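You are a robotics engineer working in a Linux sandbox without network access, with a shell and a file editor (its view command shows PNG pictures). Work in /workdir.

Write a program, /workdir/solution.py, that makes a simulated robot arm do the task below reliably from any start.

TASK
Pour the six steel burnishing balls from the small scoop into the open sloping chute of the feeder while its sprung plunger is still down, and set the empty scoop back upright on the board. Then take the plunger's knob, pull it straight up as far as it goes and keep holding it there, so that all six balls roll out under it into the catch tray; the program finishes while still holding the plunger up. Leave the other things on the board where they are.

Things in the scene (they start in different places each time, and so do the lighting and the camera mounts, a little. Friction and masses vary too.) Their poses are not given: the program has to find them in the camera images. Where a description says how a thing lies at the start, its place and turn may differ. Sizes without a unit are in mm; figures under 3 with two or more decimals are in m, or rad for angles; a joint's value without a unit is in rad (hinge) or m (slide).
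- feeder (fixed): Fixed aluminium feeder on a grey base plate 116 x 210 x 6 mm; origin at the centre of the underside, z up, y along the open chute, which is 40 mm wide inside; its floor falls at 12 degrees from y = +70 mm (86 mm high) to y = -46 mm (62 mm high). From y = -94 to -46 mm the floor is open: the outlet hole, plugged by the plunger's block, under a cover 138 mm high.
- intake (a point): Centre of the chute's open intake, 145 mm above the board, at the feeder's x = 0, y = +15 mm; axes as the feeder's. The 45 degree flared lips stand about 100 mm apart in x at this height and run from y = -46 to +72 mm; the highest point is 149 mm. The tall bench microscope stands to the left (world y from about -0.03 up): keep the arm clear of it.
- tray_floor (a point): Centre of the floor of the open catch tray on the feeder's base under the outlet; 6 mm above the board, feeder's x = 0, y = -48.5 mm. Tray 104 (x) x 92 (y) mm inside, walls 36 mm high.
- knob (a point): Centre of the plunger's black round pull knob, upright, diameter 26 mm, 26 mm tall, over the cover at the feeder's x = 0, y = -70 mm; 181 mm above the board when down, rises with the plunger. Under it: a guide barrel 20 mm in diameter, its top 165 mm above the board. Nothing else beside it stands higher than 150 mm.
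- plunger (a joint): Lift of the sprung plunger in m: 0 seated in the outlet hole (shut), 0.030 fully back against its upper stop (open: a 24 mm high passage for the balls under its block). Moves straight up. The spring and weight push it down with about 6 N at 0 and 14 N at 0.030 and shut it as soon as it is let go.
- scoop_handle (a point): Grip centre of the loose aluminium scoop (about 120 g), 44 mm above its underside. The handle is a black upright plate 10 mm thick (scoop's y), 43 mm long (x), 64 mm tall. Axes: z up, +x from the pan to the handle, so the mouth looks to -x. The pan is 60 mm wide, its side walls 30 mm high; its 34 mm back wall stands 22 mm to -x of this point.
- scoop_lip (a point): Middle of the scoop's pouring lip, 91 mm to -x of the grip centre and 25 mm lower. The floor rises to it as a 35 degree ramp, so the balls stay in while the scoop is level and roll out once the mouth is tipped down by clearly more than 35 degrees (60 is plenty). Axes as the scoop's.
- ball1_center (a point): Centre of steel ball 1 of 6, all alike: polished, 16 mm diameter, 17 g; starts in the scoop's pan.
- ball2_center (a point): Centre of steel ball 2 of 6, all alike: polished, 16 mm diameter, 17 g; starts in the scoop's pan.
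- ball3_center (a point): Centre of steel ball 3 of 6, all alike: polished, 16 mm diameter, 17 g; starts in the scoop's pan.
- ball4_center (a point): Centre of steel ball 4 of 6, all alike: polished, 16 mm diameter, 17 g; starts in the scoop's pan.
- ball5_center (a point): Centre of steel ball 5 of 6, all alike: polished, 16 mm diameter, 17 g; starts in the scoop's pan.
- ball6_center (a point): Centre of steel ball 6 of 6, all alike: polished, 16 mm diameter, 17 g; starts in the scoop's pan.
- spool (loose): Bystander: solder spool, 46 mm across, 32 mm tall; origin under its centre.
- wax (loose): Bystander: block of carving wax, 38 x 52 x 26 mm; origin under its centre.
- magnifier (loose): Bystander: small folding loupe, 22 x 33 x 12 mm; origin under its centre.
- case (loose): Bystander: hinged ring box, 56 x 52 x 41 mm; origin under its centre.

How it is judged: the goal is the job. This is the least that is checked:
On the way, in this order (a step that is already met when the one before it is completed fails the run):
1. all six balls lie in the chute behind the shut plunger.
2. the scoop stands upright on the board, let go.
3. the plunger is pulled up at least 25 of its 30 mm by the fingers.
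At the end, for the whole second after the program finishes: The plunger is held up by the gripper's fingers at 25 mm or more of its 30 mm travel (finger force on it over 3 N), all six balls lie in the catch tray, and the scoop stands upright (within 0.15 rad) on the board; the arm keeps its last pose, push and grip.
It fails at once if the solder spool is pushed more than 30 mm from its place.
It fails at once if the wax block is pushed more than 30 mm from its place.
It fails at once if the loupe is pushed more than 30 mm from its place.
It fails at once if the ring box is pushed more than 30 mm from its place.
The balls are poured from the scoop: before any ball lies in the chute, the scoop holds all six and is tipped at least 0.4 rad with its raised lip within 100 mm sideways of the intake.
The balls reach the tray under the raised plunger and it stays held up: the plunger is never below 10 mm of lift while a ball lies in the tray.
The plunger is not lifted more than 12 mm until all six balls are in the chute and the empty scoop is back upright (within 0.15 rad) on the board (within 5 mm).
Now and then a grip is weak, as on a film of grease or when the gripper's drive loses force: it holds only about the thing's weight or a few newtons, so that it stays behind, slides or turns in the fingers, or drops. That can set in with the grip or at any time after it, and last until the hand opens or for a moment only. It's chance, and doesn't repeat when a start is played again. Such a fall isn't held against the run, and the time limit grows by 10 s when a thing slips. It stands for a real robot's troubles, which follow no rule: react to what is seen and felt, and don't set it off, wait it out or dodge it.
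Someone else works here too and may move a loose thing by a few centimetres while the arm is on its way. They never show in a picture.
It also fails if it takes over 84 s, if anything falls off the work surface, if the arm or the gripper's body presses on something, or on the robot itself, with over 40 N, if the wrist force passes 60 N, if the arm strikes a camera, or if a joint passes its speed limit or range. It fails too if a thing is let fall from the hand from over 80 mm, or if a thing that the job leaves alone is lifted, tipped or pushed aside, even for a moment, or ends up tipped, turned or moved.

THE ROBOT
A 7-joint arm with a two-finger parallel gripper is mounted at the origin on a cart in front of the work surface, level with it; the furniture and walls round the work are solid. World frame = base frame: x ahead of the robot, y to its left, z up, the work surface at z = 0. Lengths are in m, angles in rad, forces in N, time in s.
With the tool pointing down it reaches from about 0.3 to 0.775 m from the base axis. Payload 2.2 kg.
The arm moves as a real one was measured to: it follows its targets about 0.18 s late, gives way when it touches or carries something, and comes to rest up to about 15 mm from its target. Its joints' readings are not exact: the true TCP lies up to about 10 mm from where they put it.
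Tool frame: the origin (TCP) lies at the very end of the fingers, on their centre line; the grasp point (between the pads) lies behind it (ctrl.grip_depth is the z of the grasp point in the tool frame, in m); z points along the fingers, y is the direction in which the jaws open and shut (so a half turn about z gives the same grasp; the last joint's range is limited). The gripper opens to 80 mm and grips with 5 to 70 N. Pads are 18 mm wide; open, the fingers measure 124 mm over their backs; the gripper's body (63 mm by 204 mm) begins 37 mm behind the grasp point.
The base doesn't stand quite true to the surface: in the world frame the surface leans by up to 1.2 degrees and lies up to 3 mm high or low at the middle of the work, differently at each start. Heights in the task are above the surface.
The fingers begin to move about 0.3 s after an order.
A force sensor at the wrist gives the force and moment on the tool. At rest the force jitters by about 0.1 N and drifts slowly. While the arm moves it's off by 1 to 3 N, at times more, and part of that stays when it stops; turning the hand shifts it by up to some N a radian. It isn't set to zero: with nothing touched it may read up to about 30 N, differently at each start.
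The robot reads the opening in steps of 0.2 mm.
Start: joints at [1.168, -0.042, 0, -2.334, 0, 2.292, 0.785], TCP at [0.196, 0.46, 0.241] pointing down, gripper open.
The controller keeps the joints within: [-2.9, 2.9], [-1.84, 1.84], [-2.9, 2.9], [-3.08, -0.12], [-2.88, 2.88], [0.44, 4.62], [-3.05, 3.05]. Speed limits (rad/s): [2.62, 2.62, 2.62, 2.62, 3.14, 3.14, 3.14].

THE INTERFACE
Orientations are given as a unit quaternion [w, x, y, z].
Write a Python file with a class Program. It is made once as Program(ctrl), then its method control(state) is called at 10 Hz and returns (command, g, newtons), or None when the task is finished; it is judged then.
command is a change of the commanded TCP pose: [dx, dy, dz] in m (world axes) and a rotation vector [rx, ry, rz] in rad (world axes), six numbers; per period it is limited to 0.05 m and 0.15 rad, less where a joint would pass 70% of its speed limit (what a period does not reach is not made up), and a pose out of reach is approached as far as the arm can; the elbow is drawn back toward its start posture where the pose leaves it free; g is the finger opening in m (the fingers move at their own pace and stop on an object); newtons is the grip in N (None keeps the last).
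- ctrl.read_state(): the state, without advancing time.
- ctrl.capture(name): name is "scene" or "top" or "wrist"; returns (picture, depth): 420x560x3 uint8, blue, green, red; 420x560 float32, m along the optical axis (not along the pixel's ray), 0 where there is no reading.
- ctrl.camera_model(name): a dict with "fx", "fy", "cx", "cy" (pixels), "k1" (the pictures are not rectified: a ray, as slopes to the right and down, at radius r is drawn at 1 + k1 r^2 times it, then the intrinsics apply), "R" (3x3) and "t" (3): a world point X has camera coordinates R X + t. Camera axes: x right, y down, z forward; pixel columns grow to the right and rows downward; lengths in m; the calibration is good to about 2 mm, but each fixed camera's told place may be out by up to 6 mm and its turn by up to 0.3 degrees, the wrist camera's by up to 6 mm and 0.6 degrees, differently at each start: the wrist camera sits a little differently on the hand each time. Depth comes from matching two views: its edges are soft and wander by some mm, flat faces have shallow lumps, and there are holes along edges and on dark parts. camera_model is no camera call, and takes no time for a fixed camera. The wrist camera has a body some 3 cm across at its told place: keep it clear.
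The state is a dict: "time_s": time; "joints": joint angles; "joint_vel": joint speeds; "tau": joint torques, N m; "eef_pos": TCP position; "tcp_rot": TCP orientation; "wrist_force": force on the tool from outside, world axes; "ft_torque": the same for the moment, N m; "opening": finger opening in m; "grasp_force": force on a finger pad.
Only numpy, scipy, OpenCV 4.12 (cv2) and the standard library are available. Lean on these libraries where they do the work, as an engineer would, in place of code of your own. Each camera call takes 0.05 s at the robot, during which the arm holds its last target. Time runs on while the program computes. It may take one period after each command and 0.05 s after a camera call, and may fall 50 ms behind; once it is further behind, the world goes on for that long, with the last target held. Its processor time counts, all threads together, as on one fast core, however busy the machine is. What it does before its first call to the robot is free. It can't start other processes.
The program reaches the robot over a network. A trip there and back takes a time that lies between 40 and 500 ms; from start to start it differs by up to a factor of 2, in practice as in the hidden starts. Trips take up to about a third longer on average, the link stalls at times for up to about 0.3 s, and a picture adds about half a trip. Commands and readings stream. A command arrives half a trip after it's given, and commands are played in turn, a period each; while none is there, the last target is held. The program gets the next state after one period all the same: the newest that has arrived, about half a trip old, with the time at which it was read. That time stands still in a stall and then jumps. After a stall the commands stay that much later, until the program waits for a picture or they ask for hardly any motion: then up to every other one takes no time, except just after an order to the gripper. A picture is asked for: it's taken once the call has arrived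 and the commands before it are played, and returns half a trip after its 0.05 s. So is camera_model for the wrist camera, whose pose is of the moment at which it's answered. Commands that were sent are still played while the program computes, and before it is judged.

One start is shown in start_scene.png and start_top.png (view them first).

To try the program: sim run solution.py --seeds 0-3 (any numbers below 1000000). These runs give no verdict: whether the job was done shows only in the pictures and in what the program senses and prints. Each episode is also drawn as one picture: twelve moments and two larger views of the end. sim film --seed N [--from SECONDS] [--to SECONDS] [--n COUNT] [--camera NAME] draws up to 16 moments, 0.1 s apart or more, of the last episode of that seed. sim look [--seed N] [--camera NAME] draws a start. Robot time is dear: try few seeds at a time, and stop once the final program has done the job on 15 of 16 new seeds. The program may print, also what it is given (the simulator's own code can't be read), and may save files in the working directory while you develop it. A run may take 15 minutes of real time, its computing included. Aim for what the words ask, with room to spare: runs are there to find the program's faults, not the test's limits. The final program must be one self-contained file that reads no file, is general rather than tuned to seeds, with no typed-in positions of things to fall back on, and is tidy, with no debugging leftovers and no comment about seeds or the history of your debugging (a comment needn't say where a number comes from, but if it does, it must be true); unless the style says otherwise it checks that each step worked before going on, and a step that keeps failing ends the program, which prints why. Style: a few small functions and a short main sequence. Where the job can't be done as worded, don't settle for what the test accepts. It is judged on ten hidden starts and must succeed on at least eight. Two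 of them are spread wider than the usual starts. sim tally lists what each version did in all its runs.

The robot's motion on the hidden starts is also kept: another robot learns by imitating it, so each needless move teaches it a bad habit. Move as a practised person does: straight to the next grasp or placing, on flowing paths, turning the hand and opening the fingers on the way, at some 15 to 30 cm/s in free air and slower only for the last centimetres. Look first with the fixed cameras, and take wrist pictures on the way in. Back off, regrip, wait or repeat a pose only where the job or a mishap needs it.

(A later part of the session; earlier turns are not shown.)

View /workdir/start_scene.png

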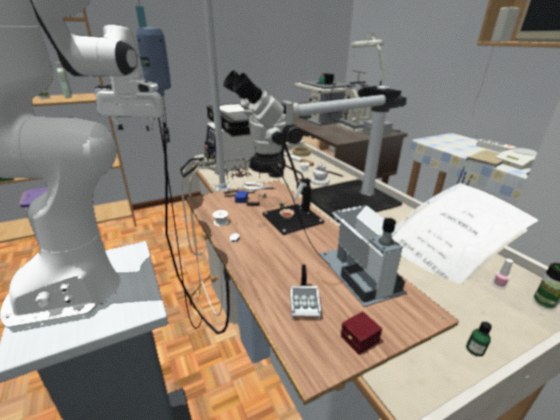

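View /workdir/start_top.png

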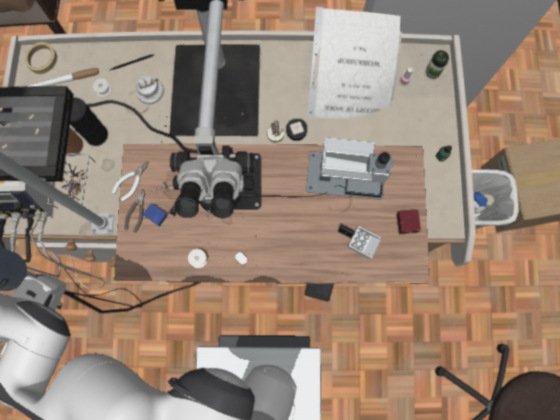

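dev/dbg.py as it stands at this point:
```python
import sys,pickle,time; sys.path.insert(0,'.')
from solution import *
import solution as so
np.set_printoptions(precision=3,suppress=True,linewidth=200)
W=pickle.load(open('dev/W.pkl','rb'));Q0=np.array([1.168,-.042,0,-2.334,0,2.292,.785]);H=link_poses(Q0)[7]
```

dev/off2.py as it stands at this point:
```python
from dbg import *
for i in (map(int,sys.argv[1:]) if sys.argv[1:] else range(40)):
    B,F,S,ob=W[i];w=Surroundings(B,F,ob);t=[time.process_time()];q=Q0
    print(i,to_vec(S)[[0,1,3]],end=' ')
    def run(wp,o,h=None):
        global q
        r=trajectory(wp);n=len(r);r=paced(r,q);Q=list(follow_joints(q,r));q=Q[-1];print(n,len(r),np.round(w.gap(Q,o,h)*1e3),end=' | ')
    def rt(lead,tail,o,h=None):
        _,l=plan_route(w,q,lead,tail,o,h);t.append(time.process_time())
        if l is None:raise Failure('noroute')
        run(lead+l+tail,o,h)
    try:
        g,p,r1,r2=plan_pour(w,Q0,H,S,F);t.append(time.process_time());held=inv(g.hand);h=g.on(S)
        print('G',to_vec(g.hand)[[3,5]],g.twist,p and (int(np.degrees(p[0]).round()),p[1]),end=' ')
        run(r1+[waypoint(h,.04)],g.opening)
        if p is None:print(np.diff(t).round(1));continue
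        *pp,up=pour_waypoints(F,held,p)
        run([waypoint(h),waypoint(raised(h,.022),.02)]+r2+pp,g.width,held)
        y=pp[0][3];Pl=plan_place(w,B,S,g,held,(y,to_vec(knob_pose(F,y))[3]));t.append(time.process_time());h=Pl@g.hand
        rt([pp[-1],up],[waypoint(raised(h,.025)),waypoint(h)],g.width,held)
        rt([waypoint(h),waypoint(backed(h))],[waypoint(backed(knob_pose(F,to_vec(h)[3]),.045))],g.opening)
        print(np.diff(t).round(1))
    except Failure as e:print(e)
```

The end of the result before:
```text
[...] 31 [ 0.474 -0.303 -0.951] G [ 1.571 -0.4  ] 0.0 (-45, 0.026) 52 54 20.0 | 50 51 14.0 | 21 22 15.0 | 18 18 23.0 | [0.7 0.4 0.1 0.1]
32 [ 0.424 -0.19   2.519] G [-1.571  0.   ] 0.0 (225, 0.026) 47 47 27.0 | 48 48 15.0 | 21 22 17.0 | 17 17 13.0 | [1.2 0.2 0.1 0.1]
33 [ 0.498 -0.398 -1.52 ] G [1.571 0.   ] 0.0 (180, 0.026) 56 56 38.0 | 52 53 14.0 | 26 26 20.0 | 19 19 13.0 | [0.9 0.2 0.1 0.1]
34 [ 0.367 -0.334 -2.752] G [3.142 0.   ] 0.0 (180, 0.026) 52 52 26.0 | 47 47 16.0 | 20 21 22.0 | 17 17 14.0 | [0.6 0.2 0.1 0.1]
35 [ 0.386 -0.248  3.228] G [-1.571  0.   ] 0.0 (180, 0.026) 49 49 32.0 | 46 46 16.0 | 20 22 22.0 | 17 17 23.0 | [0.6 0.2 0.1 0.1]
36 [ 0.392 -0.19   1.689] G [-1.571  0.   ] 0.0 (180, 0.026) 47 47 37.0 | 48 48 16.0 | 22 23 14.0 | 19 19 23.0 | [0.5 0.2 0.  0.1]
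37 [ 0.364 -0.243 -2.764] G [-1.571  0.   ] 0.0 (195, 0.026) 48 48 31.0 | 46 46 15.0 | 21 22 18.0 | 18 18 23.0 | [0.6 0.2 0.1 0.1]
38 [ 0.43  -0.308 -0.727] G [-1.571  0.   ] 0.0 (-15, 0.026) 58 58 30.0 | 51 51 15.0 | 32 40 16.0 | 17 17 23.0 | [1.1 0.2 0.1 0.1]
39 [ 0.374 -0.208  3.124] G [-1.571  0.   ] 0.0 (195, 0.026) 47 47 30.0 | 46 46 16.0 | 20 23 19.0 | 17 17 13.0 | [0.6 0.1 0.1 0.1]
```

```bash
cd /workdir && export OMP_NUM_THREADS=1 OPENBLAS_NUM_THREADS=1 && cat > dev/t4.py <<'E'
from dbg import *
B,F,S,ob=W[29];w=Surroundings(B,F,ob)
g,p,r1,r2=plan_pour(w,Q0,H,S,F);h=g.on(S);held=inv(g.hand)
_,_,q=plan_reach(w,Q0,H,h,g.opening);print(q,to_vec(h),to_vec(F))
q2=list(follow_joints(Q0,paced(trajectory(r1+[waypoint(h,.04)]),Q0)))[-1];print(q2)
pp=pour_waypoints(F,held,p)[:3];print(np.array(r2+pp))
for qq in(q,q2):
  print(np.array(rehearse(qq,[waypoint(h),waypoint(raised(h,.022),.03)]+r2+pp))[::5])
E
python3 dev/t4.py
```

```text
[-0.251  0.286 -0.224 -2.597  0.18   2.886  0.39 ] [ 0.379 -0.217  0.048 -0.245 -0.02  -0.01 ] [ 0.561 -0.271  0.009 -0.079 -0.021 -0.006]
[-0.215  0.289 -0.254 -2.595  0.213  2.884  0.366]
[[ 0.379 -0.217  0.14  -0.245 -0.02  -0.01   0.25   1.1  ]
 [ 0.573 -0.239  0.288 -1.226  0.229 -0.018  0.25   1.1  ]
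 [ 0.656 -0.248  0.243 -1.646  0.336 -0.022  0.18   0.9  ]
 [ 0.619 -0.245  0.22  -1.643  0.586 -0.023  0.06   0.35 ]
 [ 0.593 -0.243  0.229 -1.639  0.926 -0.025  0.06   0.3  ]]
[[-0.256  0.284 -0.221 -2.597  0.174  2.885  0.395]
 [-0.266  0.241 -0.222 -2.606  0.124  2.853  0.431]
 [-0.255  0.059 -0.255 -2.609  0.005  2.68   0.534]
 [-0.263  0.055 -0.211 -2.329  0.147  2.41   0.887]
 [-0.258  0.154 -0.179 -2.035  0.243  2.335  1.376]
 [-0.224  0.347 -0.166 -1.888  0.263  2.527  1.799]
 [-0.308  0.326 -0.055 -2.042  0.409  2.817  1.715]
 [-0.584  0.305  0.278 -2.156  0.801  3.058  1.304]
 [-1.006  0.378  0.775 -2.128  1.293  3.219  0.733]
 [-1.379  0.637  1.229 -2.139  1.238  3.469  0.575]
 [-1.452  0.681  1.273 -2.234  0.934  3.516  0.828]
 [-1.516  0.735  1.296 -2.315  0.664  3.579  1.025]
 [-1.503  0.685  1.24  -2.343  0.51   3.561  1.198]]
[[-0.22   0.286 -0.25  -2.596  0.206  2.883  0.371]
 [-0.232  0.243 -0.251 -2.605  0.149  2.852  0.413]
 [-0.219  0.059 -0.29  -2.609  0.01   2.68   0.53 ]
 [-0.231  0.055 -0.243 -2.329  0.15   2.41   0.885]
 [-0.231  0.155 -0.207 -2.035  0.249  2.334  1.372]
 [-0.203  0.348 -0.189 -1.887  0.276  2.526  1.791]
 [-0.29   0.326 -0.073 -2.041  0.422  2.815  1.706]
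 [-0.565  0.304  0.26  -2.153  0.818  3.054  1.291]
 [-0.958  0.364  0.722 -2.122  1.33   3.2    0.711]
 [-1.006  0.384  0.769 -2.038  1.818  3.196  0.197]
 [-0.777  0.292  0.471 -2.063  2.105  3.032 -0.024]
 [-0.656  0.265  0.328 -2.085  2.159  2.971 -0.052]
 [-0.569  0.257  0.237 -2.092  2.147  2.953 -0.022]]
```

```bash
cd /workdir && export OMP_NUM_THREADS=1 OPENBLAS_NUM_THREADS=1 && sed -i 's/EASY_JOINTS = .*/EASY_JOINTS = np.array([[-2.7, -1.6, -1.0, -3.02, -1.3, 0.7, -2.9], [2.7, 1.6, 1.0, -0.9, 1.3, 4.1, 2.9]])/' solution.py && python3 dev/off2.py > dev/o4.txt; cat dev/o[0-3].txt | sed 's/\[[0-9. ]*\]$//' > /tmp/a; sed 's/\[[0-9. ]*\]$//' dev/o4.txt > /tmp/b; diff /tmp/a /tmp/b; grep -o '\[[0-9. ]*\]$' dev/o4.txt | cut -c2-5 | tr '\n' ' '
```

```text
6c6
< 5 [ 0.406 -0.199 -1.736] G [-1.571 -0.2  ] 0.0 (195, 0.026) 48 51 9.0 | 46 46 9.0 | 23 23 18.0 | 18 18 13.0 | 
---
> 5 [ 0.406 -0.199 -1.736] G [-1.571 -0.2  ] 0.0 (195, 0.026) 49 51 9.0 | 46 46 9.0 | 23 23 18.0 | 18 18 13.0 | 
8,9c8,9
< 7 [ 0.449 -0.205  0.237] G [1.571 0.   ] 0.0 (0, 0.026) 48 48 20.0 | 50 51 16.0 | 23 28 13.0 | 18 18 18.0 | 
< 8 [ 0.429 -0.258  0.855] G [1.571 0.   ] 0.0 (30, 0.026) 50 51 29.0 | 51 51 15.0 | 25 26 17.0 | 17 17 23.0 | 
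---
> 7 [ 0.449 -0.205  0.237] G [1.571 0.   ] 0.0 (-15, 0.026) 48 48 20.0 | 50 50 13.0 | 23 23 17.0 | 17 17 14.0 | 
> 8 [ 0.429 -0.258  0.855] G [1.571 0.2  ] 0.0 (0, 0.014) 49 50 37.0 | 56 57 12.0 | 24 26 13.0 | 17 17 23.0 | 
13,15c13,15
< 12 [ 0.476 -0.301 -0.317] G [ 1.571 -0.4  ] 0.0 (15, 0.026) 53 55 15.0 | 54 54 15.0 | 26 26 17.0 | 15 15 16.0 | 
< 13 [ 0.498 -0.063  0.858] G [3.142 0.6  ] 0.0 None 57 57 13.0 | 
< 14 [ 0.497 -0.224  1.321] G [1.571 0.   ] 0.0 (0, 0.026) 50 52 28.0 | 49 50 16.0 | 23 26 21.0 | 17 17 19.0 | 
---
> 12 [ 0.476 -0.301 -0.317] G [-1.571  0.2  ] 0.0 (-30, 0.014) 57 57 26.0 | 49 49 11.0 | noroute
> 13 [ 0.498 -0.063  0.858] there is no room to take the scoop
> 14 [ 0.497 -0.224  1.321] G [1.571 0.   ] 0.0 (-15, 0.026) 50 52 28.0 | 51 51 16.0 | 26 27 16.0 | 19 19 13.0 | 
20c20
< 19 [ 0.443 -0.084 -1.456] G [1.571 0.   ] 0.0 (-15, 0.026) 47 47 11.0 | 51 51 10.0 | 25 31 0.0 | 19 19 5.0 | 
---
> 19 [ 0.443 -0.084 -1.456] G [1.571 0.   ] 0.0 (-15, 0.026) 47 47 11.0 | 51 51 10.0 | noroute
23,24c23,24
< 22 [ 0.42  -0.197  0.625] G [-1.571  0.   ] 0.0 (30, 0.026) 47 47 27.0 | 51 51 14.0 | 24 24 17.0 | 18 18 23.0 | 
< 23 [ 0.449 -0.12   0.951] G [-1.571 -0.4  ] 0.0 (180, 0.026) 48 53 21.0 | 56 63 11.0 | 20 22 22.0 | 17 17 23.0 | 
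---
> 22 [ 0.42  -0.197  0.625] G [ 1.571 -0.2  ] 0.0 (30, 0.026) 48 50 16.0 | 51 51 15.0 | 23 23 17.0 | 17 17 13.0 | 
> 23 [ 0.449 -0.12   0.951] G [-1.571 -0.4  ] 0.0 (180, 0.026) 50 54 21.0 | 56 62 14.0 | 20 22 22.0 | 17 17 23.0 | 
26,28c26,28
< 25 [ 0.449 -0.199  0.224] G [1.571 0.4  ] 0.0 (15, 0.026) 48 48 18.0 | 51 51 12.0 | 23 23 18.0 | 17 19 12.0 | 
< 26 [ 0.456 -0.282 -0.731] G [ 1.571 -0.4  ] 0.0 (15, 0.026) 51 54 22.0 | 52 52 16.0 | 24 24 16.0 | 15 15 13.0 | 
< 27 [ 0.515 -0.079  2.579] G [-1.571 -0.6  ] 0.0 (30, 0.014) 48 57 19.0 | 59 62 11.0 | 25 32 17.0 | 20 32 14.0 | 
---
> 25 [ 0.449 -0.199  0.224] G [1.571 0.4  ] 0.0 (15, 0.026) 48 48 18.0 | 51 51 12.0 | 24 27 15.0 | 17 17 12.0 | 
> 26 [ 0.456 -0.282 -0.731] G [ 1.571 -0.4  ] 0.0 (30, 0.026) 51 54 22.0 | 53 53 15.0 | 25 25 16.0 | 15 15 14.0 | 
> 27 [ 0.515 -0.079  2.579] G [1.571 0.6  ] 0.0 (-45, 0.026) 59 59 14.0 | 62 62 14.0 | 38 40 15.0 | 20 21 15.0 | 
30,32c30,32
< 29 [ 0.38  -0.218  1.326] G [-1.571  0.   ] 0.0 (0, 0.026) 47 47 30.0 | 51 60 -23.0 | 27 34 -21.0 | 18 18 23.0 | 
< 30 [ 0.46  -0.169  0.917] G [-1.571 -0.4  ] 0.0 (150, 0.026) 48 49 21.0 | 54 62 16.0 | 20 21 16.0 | 18 18 23.0 | 
< 31 [ 0.474 -0.303 -0.951] G [ 1.571 -0.4  ] 0.0 (-45, 0.026) 52 54 20.0 | 50 51 14.0 | 21 22 15.0 | 18 18 23.0 | 
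---
> 29 [ 0.38  -0.218  1.326] G [-1.571  0.   ] 0.0 (180, 0.026) 47 47 30.0 | 50 50 16.0 | 21 22 14.0 | 18 18 23.0 | 
> 30 [ 0.46  -0.169  0.917] G [-1.571 -0.4  ] 0.0 (165, 0.026) 48 49 21.0 | 56 67 15.0 | 20 22 19.0 | 18 18 23.0 | 
> 31 [ 0.474 -0.303 -0.951] G [-1.571  0.2  ] 0.0 (-45, 0.026) 60 60 16.0 | 51 51 12.0 | 34 38 3.0 | 19 19 23.0 | 
39c39
< 38 [ 0.43  -0.308 -0.727] G [-1.571  0.   ] 0.0 (-15, 0.026) 58 58 30.0 | 51 51 15.0 | 32 40 16.0 | 17 17 23.0 | 
---
> 38 [ 0.43  -0.308 -0.727] G [-1.571  0.   ] 0.0 (-15, 0.026) 58 58 30.0 | 51 51 15.0 | noroute
0.5  0.5  1.6  0.4  0.3  6.2  0.5  0.6  3.7  0.7  0.6  0.6  1.   0.6  0.6  2.   2.2  6.3  0.8  0.9  1.9  2.3  2.7  2.8  1.9  1.6  1.2  4.3  1.2  1.1  0.6  0.4  0.4  0.4  0.5  0.4
```

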